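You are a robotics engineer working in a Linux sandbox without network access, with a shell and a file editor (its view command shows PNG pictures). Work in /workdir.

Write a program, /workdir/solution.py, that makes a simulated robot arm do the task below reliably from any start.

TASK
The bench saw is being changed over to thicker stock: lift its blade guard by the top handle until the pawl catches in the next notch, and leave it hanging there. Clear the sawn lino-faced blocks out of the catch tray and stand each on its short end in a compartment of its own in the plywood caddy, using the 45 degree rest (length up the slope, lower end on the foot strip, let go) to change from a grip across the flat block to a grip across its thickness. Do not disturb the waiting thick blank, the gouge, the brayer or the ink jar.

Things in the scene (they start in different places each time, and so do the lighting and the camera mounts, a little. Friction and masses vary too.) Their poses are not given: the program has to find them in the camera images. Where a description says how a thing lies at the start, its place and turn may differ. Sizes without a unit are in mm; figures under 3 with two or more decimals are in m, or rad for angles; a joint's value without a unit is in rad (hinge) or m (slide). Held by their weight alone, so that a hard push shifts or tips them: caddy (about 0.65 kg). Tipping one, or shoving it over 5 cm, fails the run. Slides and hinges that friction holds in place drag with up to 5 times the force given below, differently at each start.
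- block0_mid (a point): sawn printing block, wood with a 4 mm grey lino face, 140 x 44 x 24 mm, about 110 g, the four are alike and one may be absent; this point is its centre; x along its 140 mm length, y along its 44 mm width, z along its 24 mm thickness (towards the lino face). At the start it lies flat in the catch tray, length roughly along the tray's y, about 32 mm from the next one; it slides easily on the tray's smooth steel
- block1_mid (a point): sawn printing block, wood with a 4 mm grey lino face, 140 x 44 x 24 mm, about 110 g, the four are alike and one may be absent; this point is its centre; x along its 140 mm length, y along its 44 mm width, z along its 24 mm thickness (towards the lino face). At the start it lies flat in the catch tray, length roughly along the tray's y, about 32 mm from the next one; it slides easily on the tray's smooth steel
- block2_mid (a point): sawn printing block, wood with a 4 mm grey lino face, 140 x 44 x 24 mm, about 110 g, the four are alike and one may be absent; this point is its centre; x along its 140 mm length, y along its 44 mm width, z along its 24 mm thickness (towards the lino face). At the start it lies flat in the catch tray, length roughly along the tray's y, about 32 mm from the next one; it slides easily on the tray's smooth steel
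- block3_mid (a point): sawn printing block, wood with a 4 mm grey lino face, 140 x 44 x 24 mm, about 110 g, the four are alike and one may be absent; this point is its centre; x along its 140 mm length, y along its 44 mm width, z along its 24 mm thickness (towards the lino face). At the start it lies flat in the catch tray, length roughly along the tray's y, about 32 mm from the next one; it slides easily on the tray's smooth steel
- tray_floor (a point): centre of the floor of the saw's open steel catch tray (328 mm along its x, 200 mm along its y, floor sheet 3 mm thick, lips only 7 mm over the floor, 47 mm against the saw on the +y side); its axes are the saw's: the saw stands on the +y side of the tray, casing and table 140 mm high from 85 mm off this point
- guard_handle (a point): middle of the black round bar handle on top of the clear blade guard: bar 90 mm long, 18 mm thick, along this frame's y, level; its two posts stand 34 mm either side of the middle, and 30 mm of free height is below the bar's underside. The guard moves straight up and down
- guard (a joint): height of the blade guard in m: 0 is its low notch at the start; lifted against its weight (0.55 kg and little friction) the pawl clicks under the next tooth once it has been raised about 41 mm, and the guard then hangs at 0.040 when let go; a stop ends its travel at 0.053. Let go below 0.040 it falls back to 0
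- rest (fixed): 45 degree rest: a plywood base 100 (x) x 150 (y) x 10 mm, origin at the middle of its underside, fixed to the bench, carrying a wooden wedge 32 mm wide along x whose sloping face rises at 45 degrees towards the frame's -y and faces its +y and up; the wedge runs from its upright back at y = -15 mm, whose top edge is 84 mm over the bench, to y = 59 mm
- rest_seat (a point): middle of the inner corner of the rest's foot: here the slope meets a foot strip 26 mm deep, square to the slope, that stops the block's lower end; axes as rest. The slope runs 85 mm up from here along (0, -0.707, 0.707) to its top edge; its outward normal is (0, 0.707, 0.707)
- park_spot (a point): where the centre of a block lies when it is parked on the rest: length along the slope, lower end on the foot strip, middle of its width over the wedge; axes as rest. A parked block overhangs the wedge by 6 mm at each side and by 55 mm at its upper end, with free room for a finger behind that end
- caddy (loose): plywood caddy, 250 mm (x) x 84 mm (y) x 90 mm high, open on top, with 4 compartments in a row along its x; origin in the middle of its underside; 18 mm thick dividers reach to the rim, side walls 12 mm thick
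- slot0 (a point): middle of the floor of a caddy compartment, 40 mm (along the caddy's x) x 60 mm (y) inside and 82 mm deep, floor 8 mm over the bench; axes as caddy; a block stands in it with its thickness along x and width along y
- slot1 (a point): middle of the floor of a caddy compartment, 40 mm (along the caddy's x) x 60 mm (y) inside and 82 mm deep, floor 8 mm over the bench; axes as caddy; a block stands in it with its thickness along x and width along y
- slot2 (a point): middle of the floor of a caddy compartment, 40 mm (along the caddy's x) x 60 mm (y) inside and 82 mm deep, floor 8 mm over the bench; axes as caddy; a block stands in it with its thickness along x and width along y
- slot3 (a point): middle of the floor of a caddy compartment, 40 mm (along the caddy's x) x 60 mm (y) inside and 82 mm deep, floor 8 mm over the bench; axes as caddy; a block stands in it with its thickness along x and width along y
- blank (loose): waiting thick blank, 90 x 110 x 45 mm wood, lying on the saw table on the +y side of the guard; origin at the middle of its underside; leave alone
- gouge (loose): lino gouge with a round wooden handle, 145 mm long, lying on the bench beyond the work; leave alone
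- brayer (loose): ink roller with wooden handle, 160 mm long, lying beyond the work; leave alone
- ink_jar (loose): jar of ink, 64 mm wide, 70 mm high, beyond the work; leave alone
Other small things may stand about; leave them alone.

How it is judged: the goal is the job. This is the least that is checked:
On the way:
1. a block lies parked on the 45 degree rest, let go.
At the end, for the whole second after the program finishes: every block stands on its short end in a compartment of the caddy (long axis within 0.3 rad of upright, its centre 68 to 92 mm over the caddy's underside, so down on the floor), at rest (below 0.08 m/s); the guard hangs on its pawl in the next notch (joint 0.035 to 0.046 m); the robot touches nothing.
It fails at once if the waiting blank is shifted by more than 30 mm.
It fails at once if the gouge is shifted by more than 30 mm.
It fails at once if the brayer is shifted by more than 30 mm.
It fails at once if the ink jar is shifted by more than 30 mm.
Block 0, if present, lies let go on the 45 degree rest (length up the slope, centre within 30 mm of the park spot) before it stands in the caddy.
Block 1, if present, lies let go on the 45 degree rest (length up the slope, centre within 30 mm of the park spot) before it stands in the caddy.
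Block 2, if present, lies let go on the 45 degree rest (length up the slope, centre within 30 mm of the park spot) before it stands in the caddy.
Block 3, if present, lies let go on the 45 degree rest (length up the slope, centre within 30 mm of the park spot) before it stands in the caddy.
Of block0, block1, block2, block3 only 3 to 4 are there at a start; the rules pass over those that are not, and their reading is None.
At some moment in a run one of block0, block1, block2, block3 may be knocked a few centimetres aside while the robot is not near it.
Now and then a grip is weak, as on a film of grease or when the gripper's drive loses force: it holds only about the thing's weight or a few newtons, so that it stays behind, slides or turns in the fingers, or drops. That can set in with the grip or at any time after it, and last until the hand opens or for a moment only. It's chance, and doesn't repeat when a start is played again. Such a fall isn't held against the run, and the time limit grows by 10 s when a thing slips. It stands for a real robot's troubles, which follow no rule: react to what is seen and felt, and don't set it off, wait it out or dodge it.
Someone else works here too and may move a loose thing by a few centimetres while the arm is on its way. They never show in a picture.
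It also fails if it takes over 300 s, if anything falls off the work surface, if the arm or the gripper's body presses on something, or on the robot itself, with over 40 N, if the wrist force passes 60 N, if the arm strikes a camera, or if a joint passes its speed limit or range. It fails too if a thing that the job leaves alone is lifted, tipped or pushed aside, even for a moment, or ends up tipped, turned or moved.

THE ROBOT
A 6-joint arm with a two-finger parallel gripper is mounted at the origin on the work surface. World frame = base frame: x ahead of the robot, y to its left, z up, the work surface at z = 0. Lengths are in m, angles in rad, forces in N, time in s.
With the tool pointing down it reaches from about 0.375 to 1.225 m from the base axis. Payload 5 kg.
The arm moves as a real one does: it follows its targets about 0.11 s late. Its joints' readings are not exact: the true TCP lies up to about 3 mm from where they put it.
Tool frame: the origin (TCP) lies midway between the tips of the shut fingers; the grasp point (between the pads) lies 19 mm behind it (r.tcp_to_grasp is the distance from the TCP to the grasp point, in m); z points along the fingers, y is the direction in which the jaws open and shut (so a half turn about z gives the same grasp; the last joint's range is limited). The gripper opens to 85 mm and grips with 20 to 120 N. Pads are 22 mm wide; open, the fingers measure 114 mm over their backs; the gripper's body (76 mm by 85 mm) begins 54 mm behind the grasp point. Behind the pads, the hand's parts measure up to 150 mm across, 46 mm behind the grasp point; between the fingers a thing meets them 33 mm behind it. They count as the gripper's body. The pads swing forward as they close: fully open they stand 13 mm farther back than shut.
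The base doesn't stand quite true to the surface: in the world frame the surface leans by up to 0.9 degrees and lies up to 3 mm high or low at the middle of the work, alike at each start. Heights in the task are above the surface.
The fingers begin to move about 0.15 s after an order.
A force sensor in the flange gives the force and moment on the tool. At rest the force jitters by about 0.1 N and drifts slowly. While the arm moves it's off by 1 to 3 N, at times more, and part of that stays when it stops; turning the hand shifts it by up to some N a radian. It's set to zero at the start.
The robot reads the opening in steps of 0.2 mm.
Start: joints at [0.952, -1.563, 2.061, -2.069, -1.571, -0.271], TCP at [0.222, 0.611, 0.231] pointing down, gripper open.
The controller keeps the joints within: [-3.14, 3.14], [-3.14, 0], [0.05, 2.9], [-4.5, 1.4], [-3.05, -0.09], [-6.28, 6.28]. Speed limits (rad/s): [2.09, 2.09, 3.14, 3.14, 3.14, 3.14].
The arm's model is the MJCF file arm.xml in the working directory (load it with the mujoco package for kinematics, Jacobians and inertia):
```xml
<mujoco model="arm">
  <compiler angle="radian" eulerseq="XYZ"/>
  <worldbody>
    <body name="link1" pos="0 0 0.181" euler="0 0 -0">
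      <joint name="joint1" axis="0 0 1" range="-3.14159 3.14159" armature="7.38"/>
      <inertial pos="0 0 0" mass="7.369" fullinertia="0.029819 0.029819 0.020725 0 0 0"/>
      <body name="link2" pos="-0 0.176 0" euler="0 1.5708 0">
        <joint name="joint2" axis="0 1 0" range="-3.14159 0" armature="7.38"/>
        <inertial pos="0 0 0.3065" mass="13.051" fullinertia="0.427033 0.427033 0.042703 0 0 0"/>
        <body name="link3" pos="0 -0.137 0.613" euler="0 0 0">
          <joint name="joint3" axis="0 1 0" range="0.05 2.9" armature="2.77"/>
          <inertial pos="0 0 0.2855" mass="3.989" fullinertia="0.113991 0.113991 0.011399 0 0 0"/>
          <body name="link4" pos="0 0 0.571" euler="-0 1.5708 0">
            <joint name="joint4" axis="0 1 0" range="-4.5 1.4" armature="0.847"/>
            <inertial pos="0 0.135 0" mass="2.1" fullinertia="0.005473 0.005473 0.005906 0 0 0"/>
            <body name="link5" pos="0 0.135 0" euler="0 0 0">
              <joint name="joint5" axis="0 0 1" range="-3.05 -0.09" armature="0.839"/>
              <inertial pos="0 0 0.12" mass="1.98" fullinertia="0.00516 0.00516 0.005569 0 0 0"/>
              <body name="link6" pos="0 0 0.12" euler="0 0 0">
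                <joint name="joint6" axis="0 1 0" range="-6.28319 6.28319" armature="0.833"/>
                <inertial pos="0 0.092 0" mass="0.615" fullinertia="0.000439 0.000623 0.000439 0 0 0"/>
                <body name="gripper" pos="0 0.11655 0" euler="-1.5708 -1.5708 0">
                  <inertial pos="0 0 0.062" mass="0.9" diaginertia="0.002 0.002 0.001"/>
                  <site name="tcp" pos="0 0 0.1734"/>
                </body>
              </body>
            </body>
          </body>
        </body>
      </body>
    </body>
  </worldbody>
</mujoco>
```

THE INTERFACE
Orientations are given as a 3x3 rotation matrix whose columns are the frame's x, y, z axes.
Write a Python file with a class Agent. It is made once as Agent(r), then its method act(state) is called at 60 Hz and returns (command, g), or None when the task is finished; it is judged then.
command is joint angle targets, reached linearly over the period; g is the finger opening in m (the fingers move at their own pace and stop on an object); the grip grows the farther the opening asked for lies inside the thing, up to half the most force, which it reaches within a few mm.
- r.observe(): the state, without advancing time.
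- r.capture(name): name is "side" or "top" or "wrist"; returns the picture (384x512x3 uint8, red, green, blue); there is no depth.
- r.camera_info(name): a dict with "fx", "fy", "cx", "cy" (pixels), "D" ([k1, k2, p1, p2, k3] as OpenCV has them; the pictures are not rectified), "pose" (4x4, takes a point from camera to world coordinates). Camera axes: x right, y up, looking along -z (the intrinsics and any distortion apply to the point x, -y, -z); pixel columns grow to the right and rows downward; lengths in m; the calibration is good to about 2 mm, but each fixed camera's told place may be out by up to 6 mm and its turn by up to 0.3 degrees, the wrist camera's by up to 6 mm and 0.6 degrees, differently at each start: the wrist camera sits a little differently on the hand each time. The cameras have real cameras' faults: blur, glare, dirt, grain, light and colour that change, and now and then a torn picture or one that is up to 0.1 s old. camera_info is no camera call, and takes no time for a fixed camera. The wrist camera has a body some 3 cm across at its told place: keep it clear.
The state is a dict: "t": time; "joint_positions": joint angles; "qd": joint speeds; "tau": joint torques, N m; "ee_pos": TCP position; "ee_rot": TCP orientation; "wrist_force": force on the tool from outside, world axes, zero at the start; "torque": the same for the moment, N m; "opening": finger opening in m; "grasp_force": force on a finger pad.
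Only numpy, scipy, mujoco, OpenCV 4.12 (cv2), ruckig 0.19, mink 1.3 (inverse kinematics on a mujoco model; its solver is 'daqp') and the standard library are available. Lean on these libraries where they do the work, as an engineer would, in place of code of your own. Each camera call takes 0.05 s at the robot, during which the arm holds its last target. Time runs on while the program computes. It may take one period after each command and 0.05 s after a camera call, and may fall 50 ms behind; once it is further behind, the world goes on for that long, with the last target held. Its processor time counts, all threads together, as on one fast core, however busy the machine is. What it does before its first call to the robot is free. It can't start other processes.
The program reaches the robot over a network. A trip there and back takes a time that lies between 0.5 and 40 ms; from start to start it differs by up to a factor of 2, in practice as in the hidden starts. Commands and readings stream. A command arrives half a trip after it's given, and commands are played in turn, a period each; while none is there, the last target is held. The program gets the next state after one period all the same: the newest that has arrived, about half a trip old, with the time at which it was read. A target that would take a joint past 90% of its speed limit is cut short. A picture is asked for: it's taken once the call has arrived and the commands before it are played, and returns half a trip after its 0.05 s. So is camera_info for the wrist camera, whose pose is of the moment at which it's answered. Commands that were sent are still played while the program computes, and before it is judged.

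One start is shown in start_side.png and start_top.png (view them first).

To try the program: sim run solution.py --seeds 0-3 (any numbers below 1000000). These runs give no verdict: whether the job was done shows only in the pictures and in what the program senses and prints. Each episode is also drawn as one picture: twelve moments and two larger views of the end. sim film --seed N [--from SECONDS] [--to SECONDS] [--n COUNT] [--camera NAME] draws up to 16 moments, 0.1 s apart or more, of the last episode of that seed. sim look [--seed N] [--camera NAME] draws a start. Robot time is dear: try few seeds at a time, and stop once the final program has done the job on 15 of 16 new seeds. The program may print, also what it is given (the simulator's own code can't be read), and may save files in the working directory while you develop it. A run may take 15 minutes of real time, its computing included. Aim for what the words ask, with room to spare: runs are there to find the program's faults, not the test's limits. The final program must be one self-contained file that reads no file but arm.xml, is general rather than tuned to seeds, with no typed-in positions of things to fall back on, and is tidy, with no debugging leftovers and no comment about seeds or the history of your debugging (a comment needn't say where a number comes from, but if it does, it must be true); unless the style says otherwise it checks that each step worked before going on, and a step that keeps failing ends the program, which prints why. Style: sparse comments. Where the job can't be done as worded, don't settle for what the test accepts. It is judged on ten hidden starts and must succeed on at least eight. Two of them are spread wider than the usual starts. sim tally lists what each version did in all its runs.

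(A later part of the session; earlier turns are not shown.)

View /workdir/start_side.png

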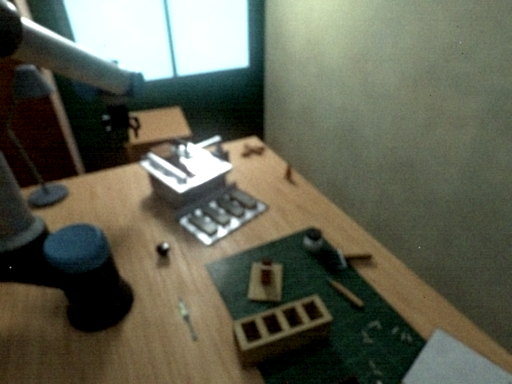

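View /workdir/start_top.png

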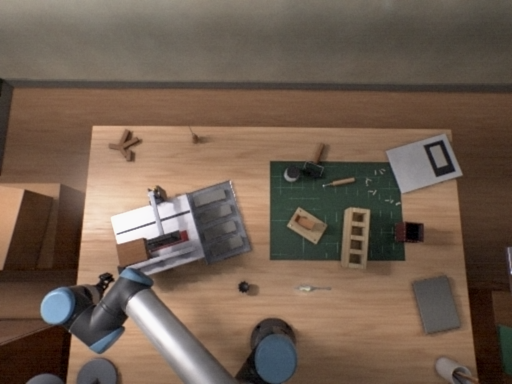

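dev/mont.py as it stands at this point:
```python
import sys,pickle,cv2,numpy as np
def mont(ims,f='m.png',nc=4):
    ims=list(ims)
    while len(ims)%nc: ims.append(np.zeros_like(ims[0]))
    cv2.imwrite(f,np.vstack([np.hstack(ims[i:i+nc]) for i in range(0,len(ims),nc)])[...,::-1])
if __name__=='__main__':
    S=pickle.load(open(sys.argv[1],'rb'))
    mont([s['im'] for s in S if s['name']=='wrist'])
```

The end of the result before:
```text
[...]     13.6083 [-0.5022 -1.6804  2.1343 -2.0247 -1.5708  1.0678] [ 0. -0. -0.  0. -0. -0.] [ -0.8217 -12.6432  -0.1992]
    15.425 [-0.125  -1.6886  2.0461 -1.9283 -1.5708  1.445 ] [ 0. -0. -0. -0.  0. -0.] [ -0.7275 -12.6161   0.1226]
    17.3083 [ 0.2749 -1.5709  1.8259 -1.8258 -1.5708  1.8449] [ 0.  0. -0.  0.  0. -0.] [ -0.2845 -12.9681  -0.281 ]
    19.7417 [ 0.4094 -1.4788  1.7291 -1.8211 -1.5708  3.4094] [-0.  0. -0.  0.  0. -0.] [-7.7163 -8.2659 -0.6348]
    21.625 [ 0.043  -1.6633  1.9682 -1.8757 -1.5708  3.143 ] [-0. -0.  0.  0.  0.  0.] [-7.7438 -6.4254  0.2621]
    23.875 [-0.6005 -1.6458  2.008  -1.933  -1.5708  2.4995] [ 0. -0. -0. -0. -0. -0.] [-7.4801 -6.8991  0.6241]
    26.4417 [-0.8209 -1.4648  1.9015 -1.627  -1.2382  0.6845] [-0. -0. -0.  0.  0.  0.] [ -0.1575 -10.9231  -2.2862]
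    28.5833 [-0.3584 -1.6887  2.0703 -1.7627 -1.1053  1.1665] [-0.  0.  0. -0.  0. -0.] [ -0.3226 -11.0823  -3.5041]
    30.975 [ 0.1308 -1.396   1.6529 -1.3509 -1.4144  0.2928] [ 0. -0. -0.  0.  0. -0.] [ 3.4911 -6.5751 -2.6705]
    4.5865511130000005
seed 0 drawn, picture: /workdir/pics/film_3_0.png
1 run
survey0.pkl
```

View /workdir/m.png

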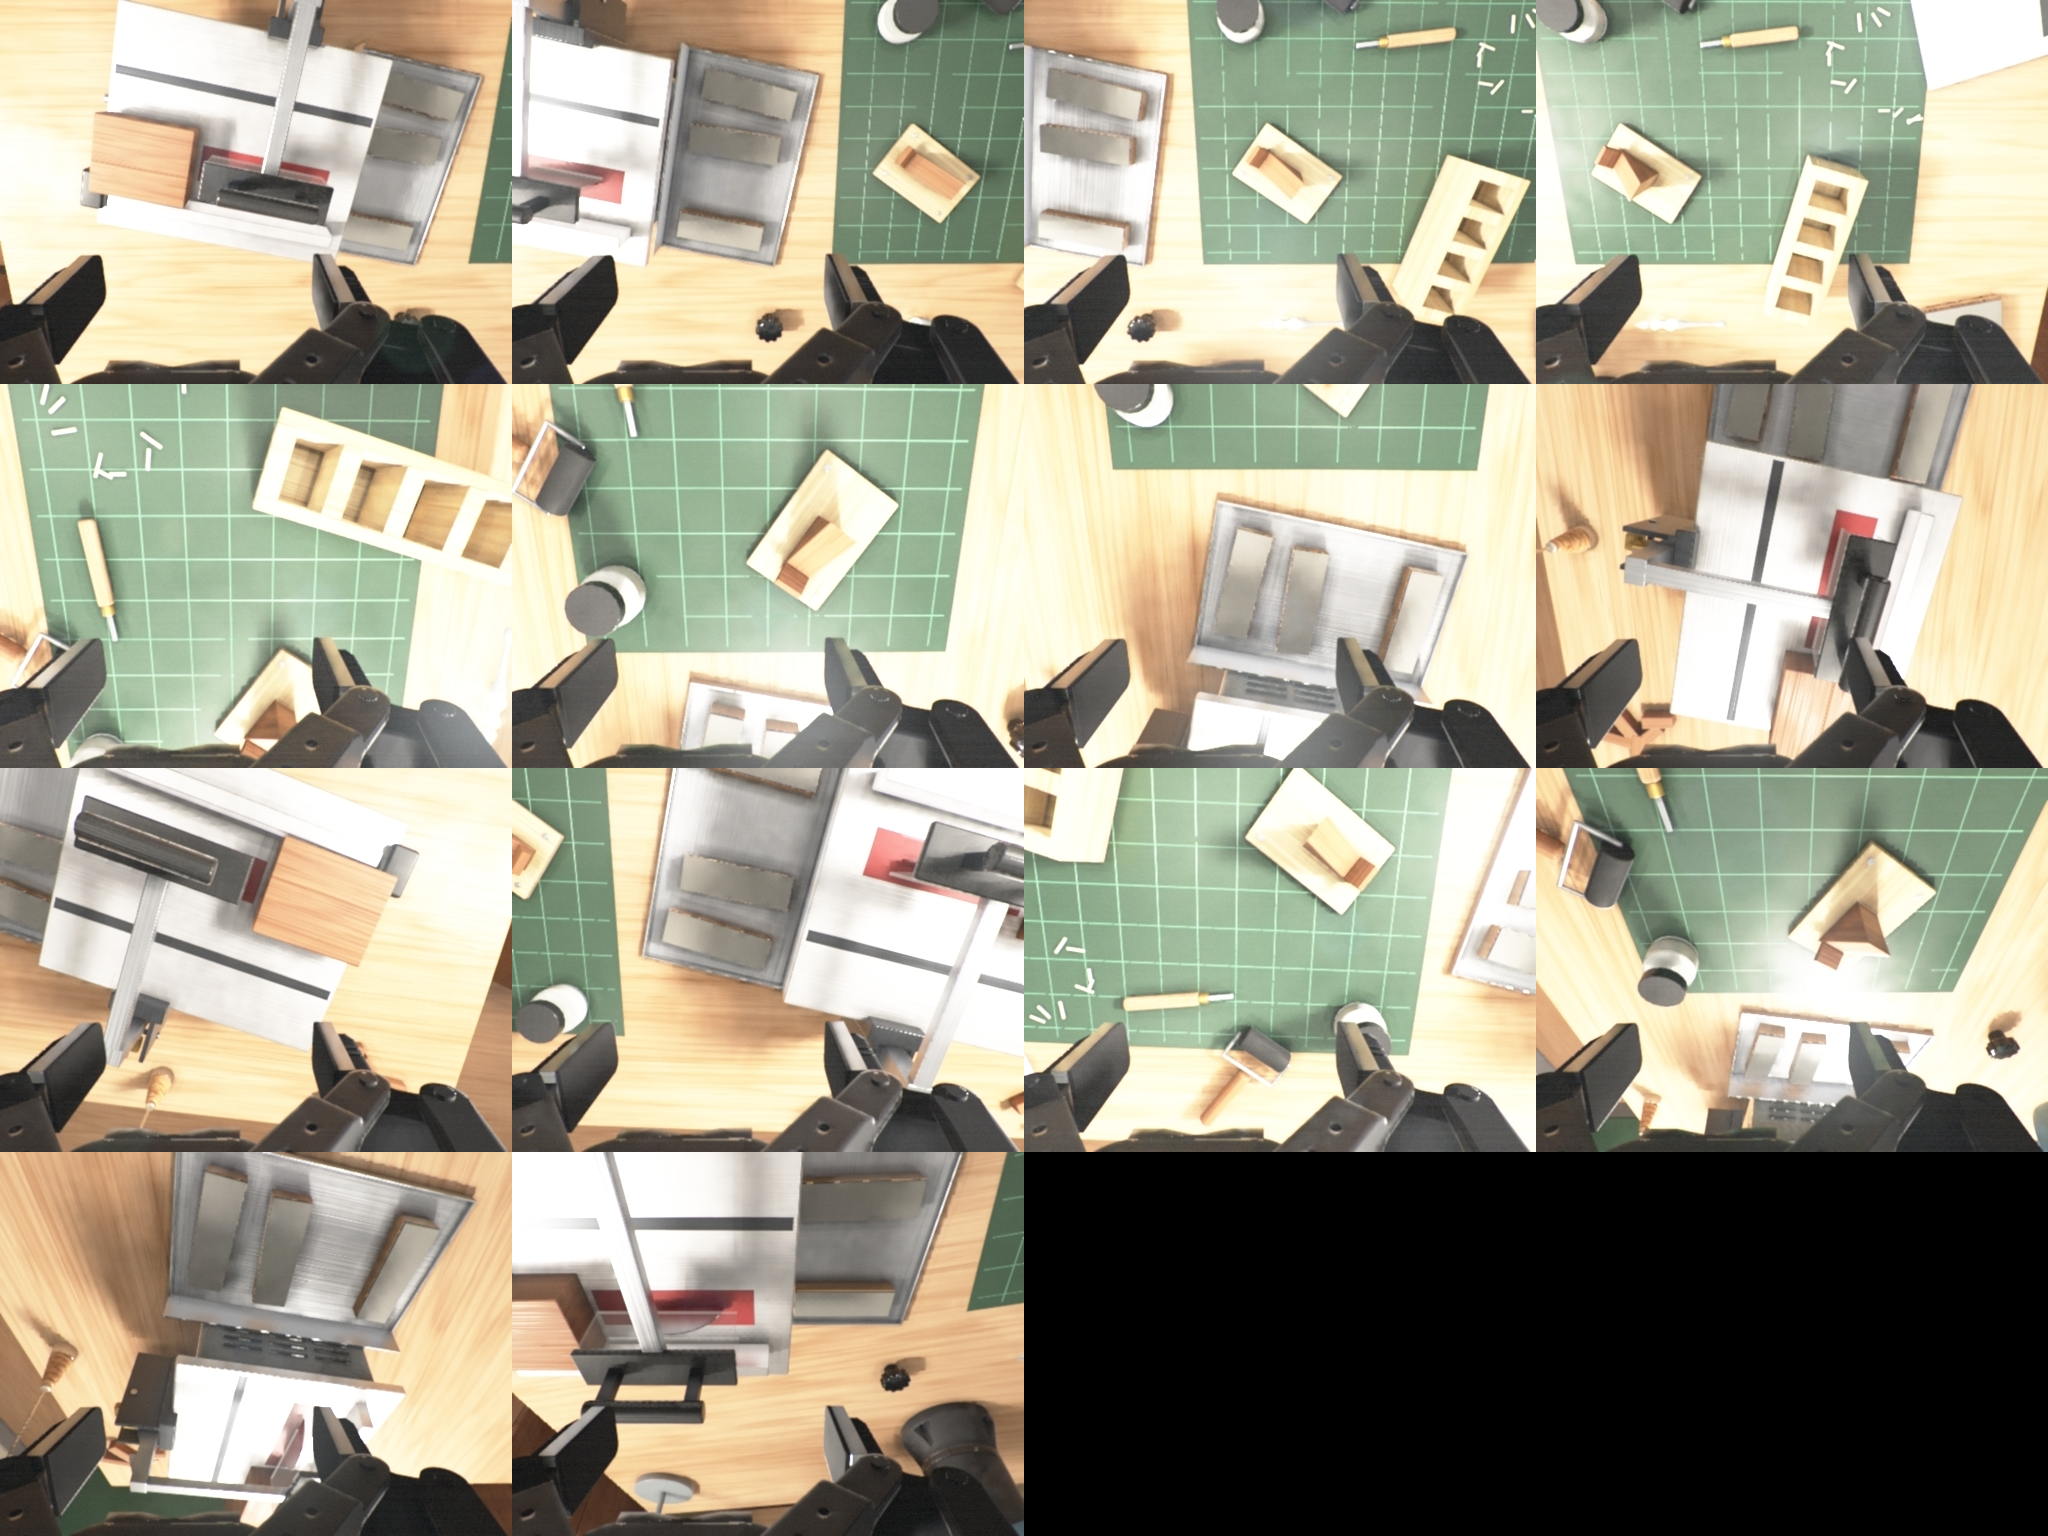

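```bash
cd /workdir; python3 -c "
import pickle,cv2,numpy as np,sys
sys.path.insert(0,'dev')
from mont import mont
S=[s['im'] for s in pickle.load(open('data/survey0.pkl','rb')) if s['name']=='wrist']
z=lambda i,x,y:cv2.resize(S[i][y:y+192,x:x+256],None,fx=3.5,fy=3.5,interpolation=cv2.INTER_CUBIC)
mont([z(6,170,100),z(5,190,50),z(4,245,10),z(13,30,110),z(6,0,192),z(6,256,192)],nc=2)
"
```

View /workdir/m.png

View /workdir/pics/film_3_0.png

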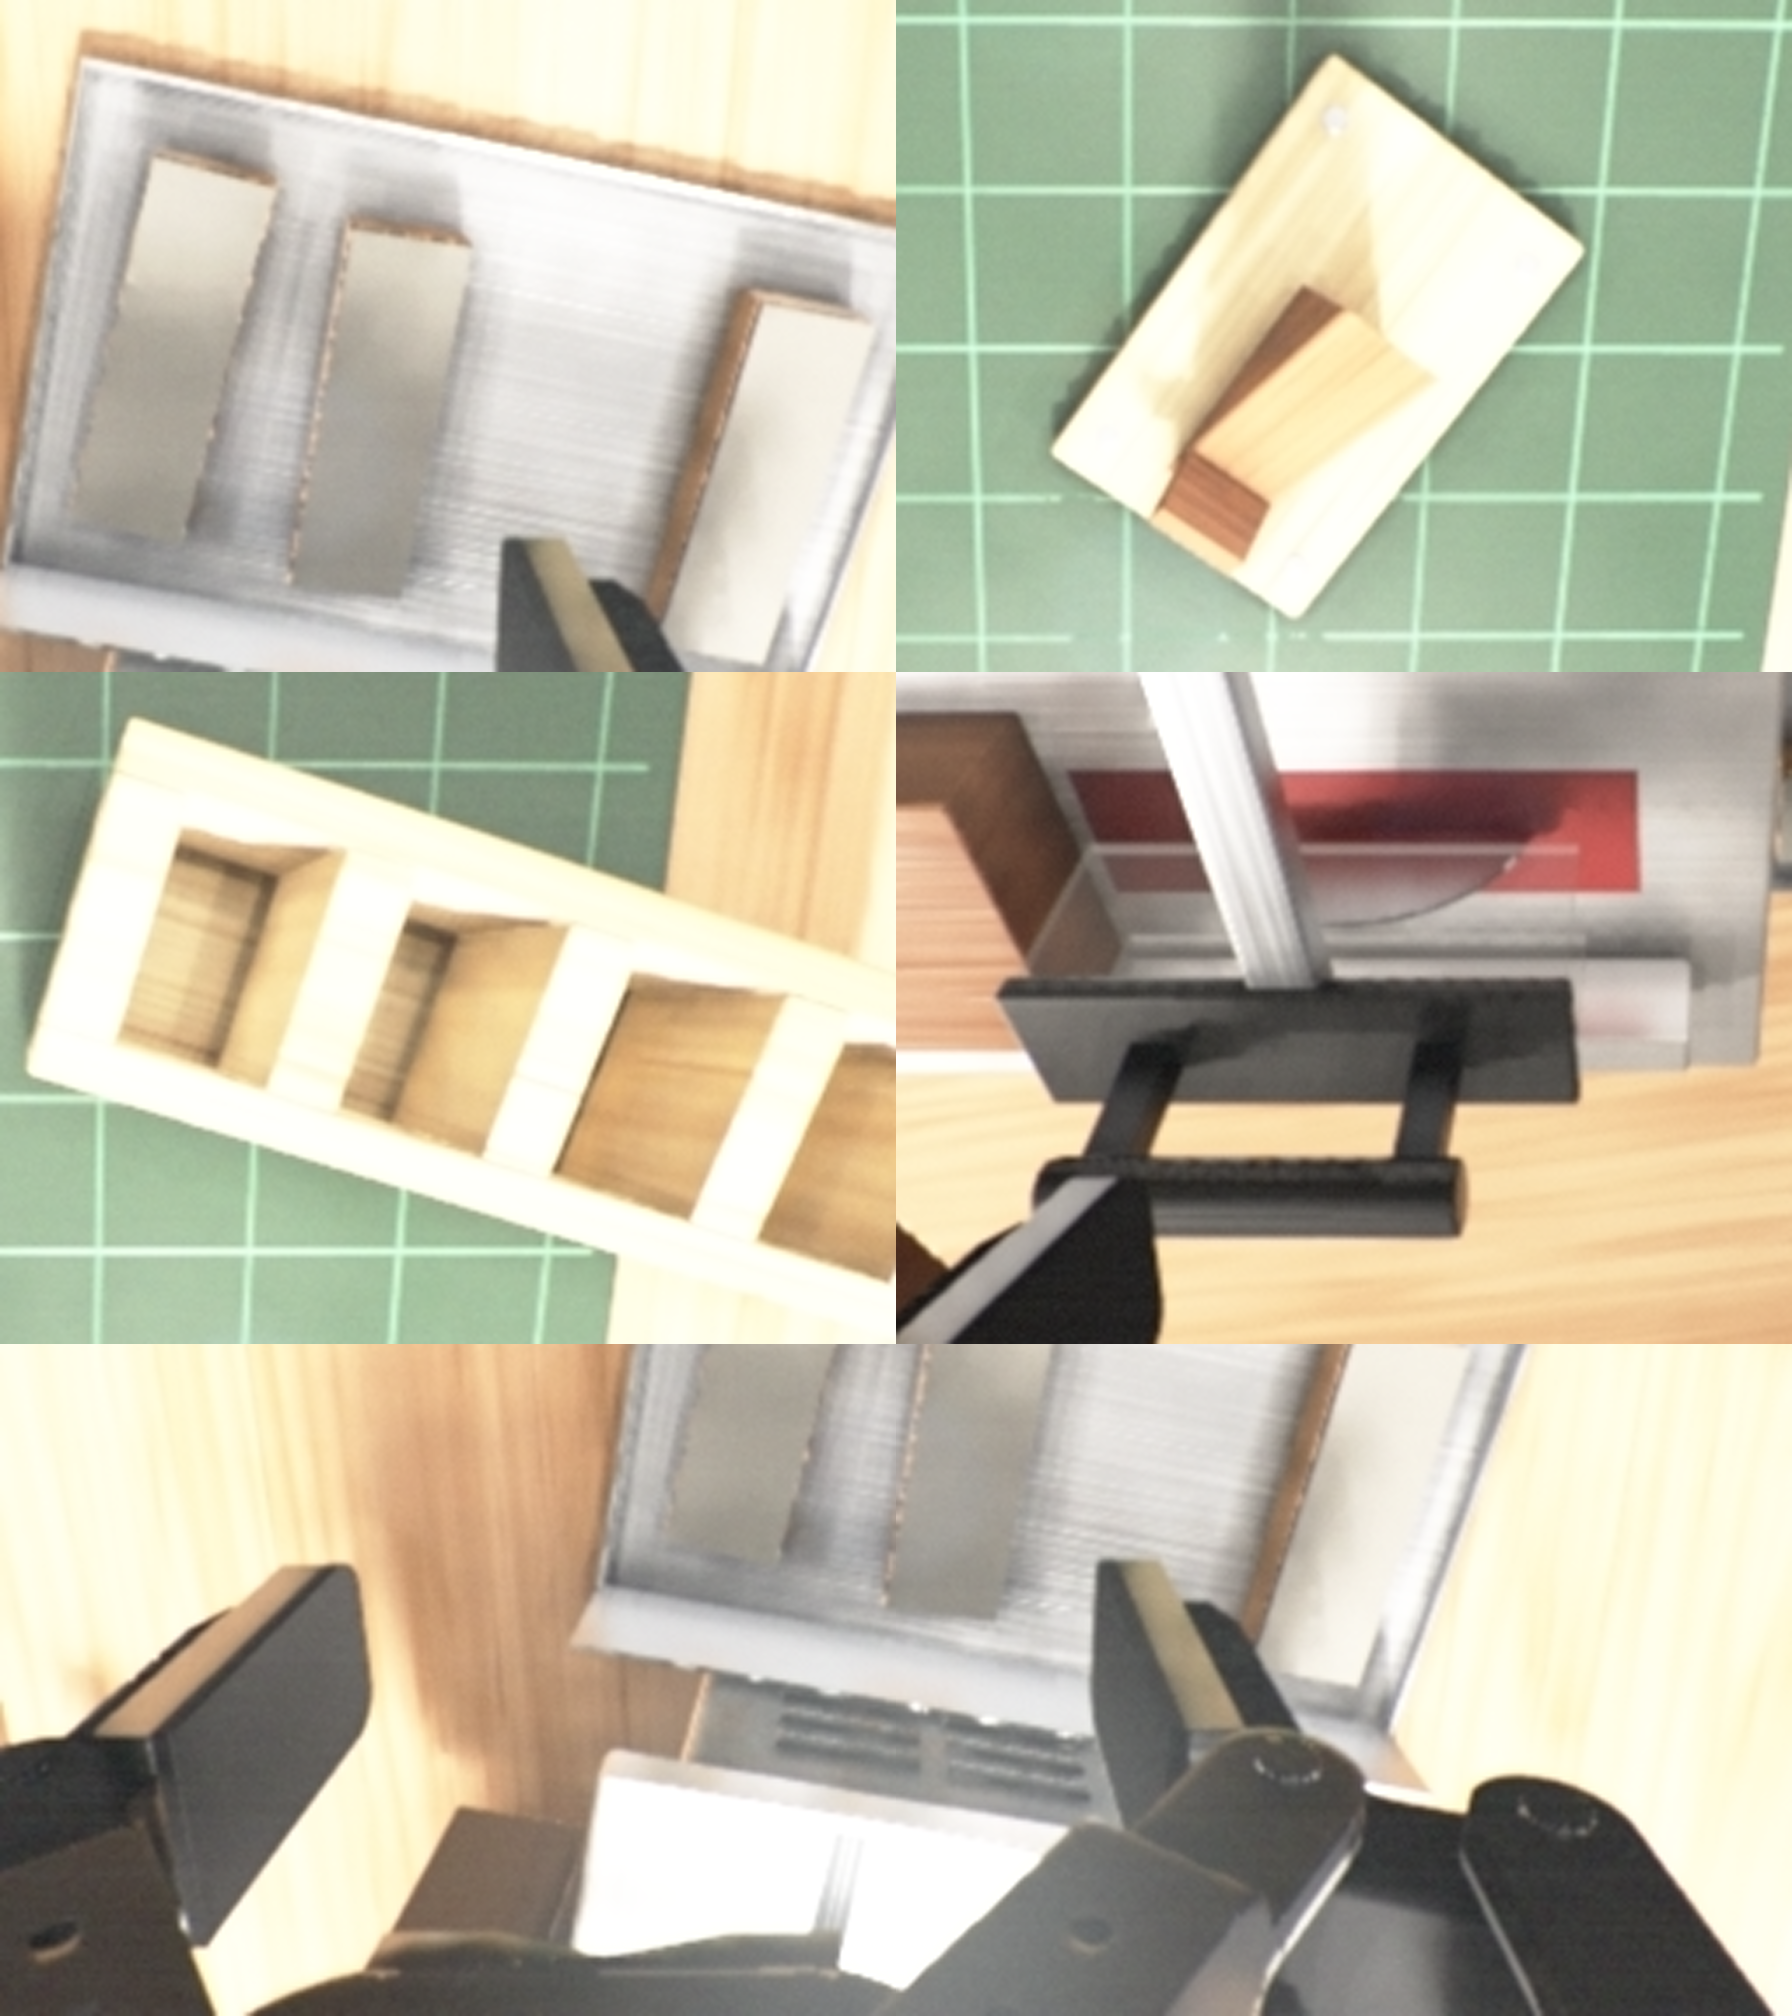

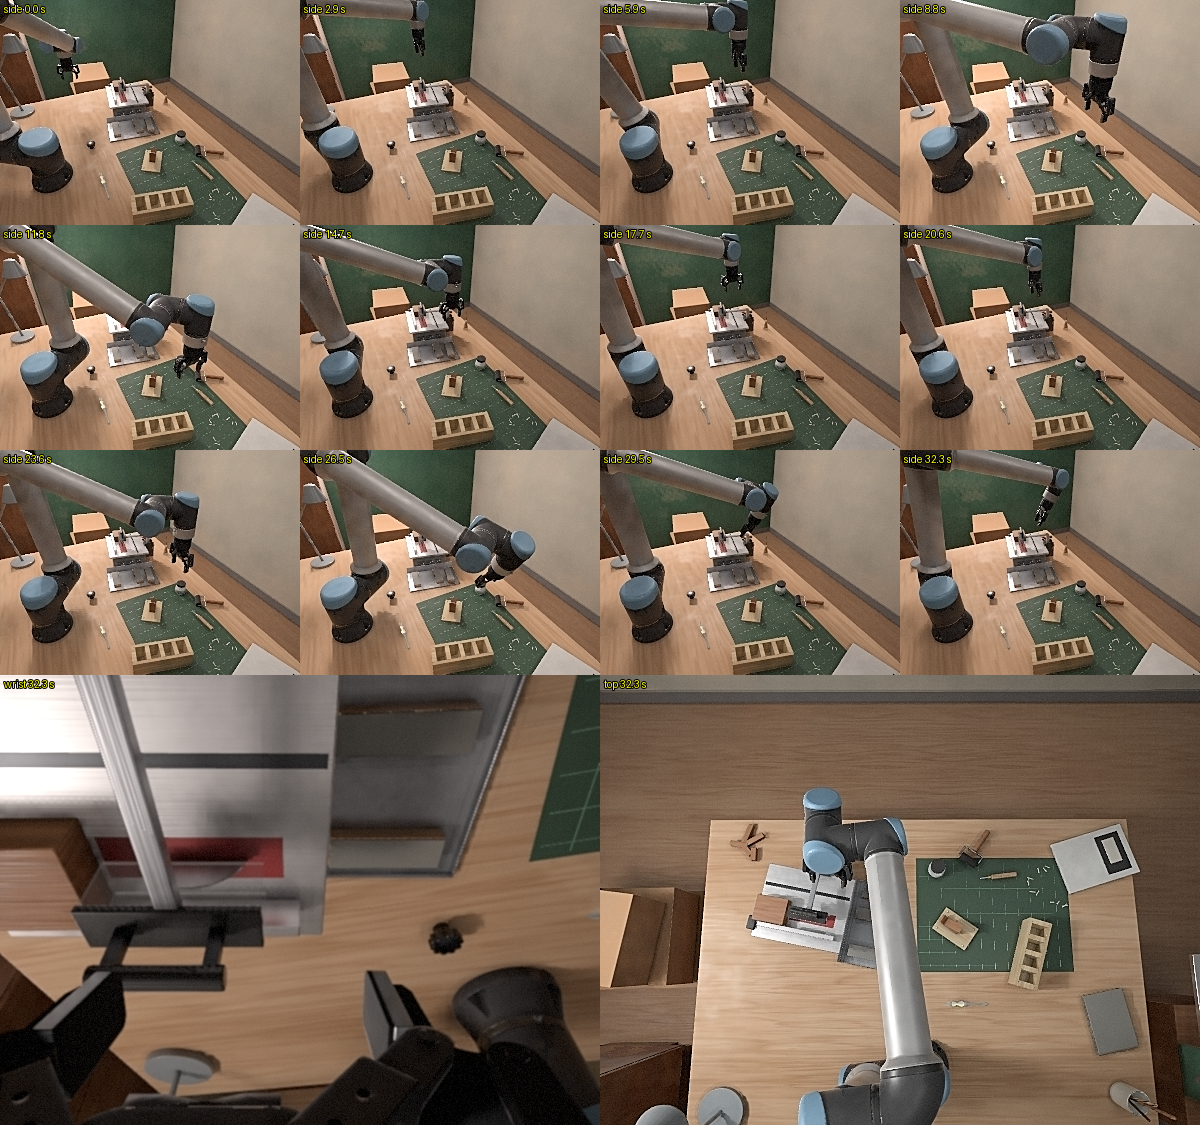

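```bash
cd /workdir; cat > dev/tri.py <<'E'
import pickle,cv2,numpy as np,sys
sys.path.insert(0,'dev')
from mont import mont
np.set_printoptions(precision=4,suppress=True)
S=[s for s in pickle.load(open('data/survey0.pkl','rb')) if s['name']=='wrist']
def KD(s):
    c=s['ci'];return np.array([[c['fx'],0,c['cx']],[0,c['fy'],c['cy']],[0,0,1]]),np.array(c['D']),np.array(c['pose'])@np.diag([1,-1,-1,1])
def ray(i,u,v):
    K,D,T=KD(S[i]);x=cv2.undistortPoints(np.array([[[u,v]]],float),K,D)[0,0];d=T[:3,:3]@np.r_[x,1];return T[:3,3],d/np.linalg.norm(d)
def onz(i,u,v,z):
    o,d=ray(i,u,v);return o+d*(z-o[2])/d[2]
def tri(*obs):
    A=0;b=0
    for o in obs:
        p,d=ray(*o);M=np.eye(3)-np.outer(d,d);A=A+M;b=b+M@p
    return np.linalg.solve(A,b)
def proj(i,P):
    K,D,T=KD(S[i]);Pc=(P-T[:3,3])@T[:3,:3]
    return cv2.projectPoints(Pc,np.zeros(3),np.zeros(3),K,D)[0][:,0]
a=onz(1,821-512,74,.01);b=onz(1,777-512,264,.01);print(a,b,np.linalg.norm(a-b))
ex=(a-b)/np.linalg.norm(a-b);ey=np.cross([0,0,1],ex);o=(a+b)/2+ey*.1;o[2]=0;R=np.c_[ex,ey,[0,0,1]]
print(o,np.arctan2(ex[1],ex[0]))
L=lambda p:(p-o)@R
print('plate',L(tri((0,222,172),(13,30+(1000-896)/3.5,110+(985-672)/3.5),(8,250,895-768))))
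print('plate',L(tri((0,333,187),(13,30+(1578-896)/3.5,110+(985-672)/3.5),(8,79,835-768))))
def ortho(i,z):
    xs=np.arange(-.25,.3,.001);ys=np.arange(-.13,.45,.001);X,Y=np.meshgrid(xs,ys[::-1])
    P=np.c_[X.ravel(),Y.ravel(),np.full(X.size,z)]@R.T+o
    uv=proj(i,P).reshape(*X.shape,2).astype('f4');im=cv2.remap(S[i]['im'],uv,None,cv2.INTER_LINEAR)
    for x in range(-200,300,50):cv2.line(im,(x+250,0),(x+250,580),(0,0,255),1);cv2.putText(im,str(x),(x+250,12),0,.4,(255,0,0))
    for y in range(-100,450,50):cv2.line(im,(0,449-y),(550,449-y),(0,0,255),1);cv2.putText(im,str(y),(0,449-y),0,.4,(255,0,0))
    return im
if __name__=='__main__':
    mont([ortho(0,.14),ortho(7,.14),ortho(8,.14),ortho(1,.01),ortho(6,.01),ortho(13,.14)],nc=3)
    mont([cv2.resize(S[i]['im'],None,fx=2,fy=2,interpolation=cv2.INTER_CUBIC) for i in (0,7,8,13,12,9)],'m2.png',2)
E
python3 dev/tri.py
```

View /workdir/m.png

View /workdir/m2.png

```text
[0.6519 0.0481 0.01  ] [0.3344 0.1133 0.01  ] 0.32405939980494647
[0.5132 0.1786 0.    ] -0.2024365155533934
plate [-0.0167  0.2719  0.2242]
plate [-0.015   0.1416  0.2202]
```

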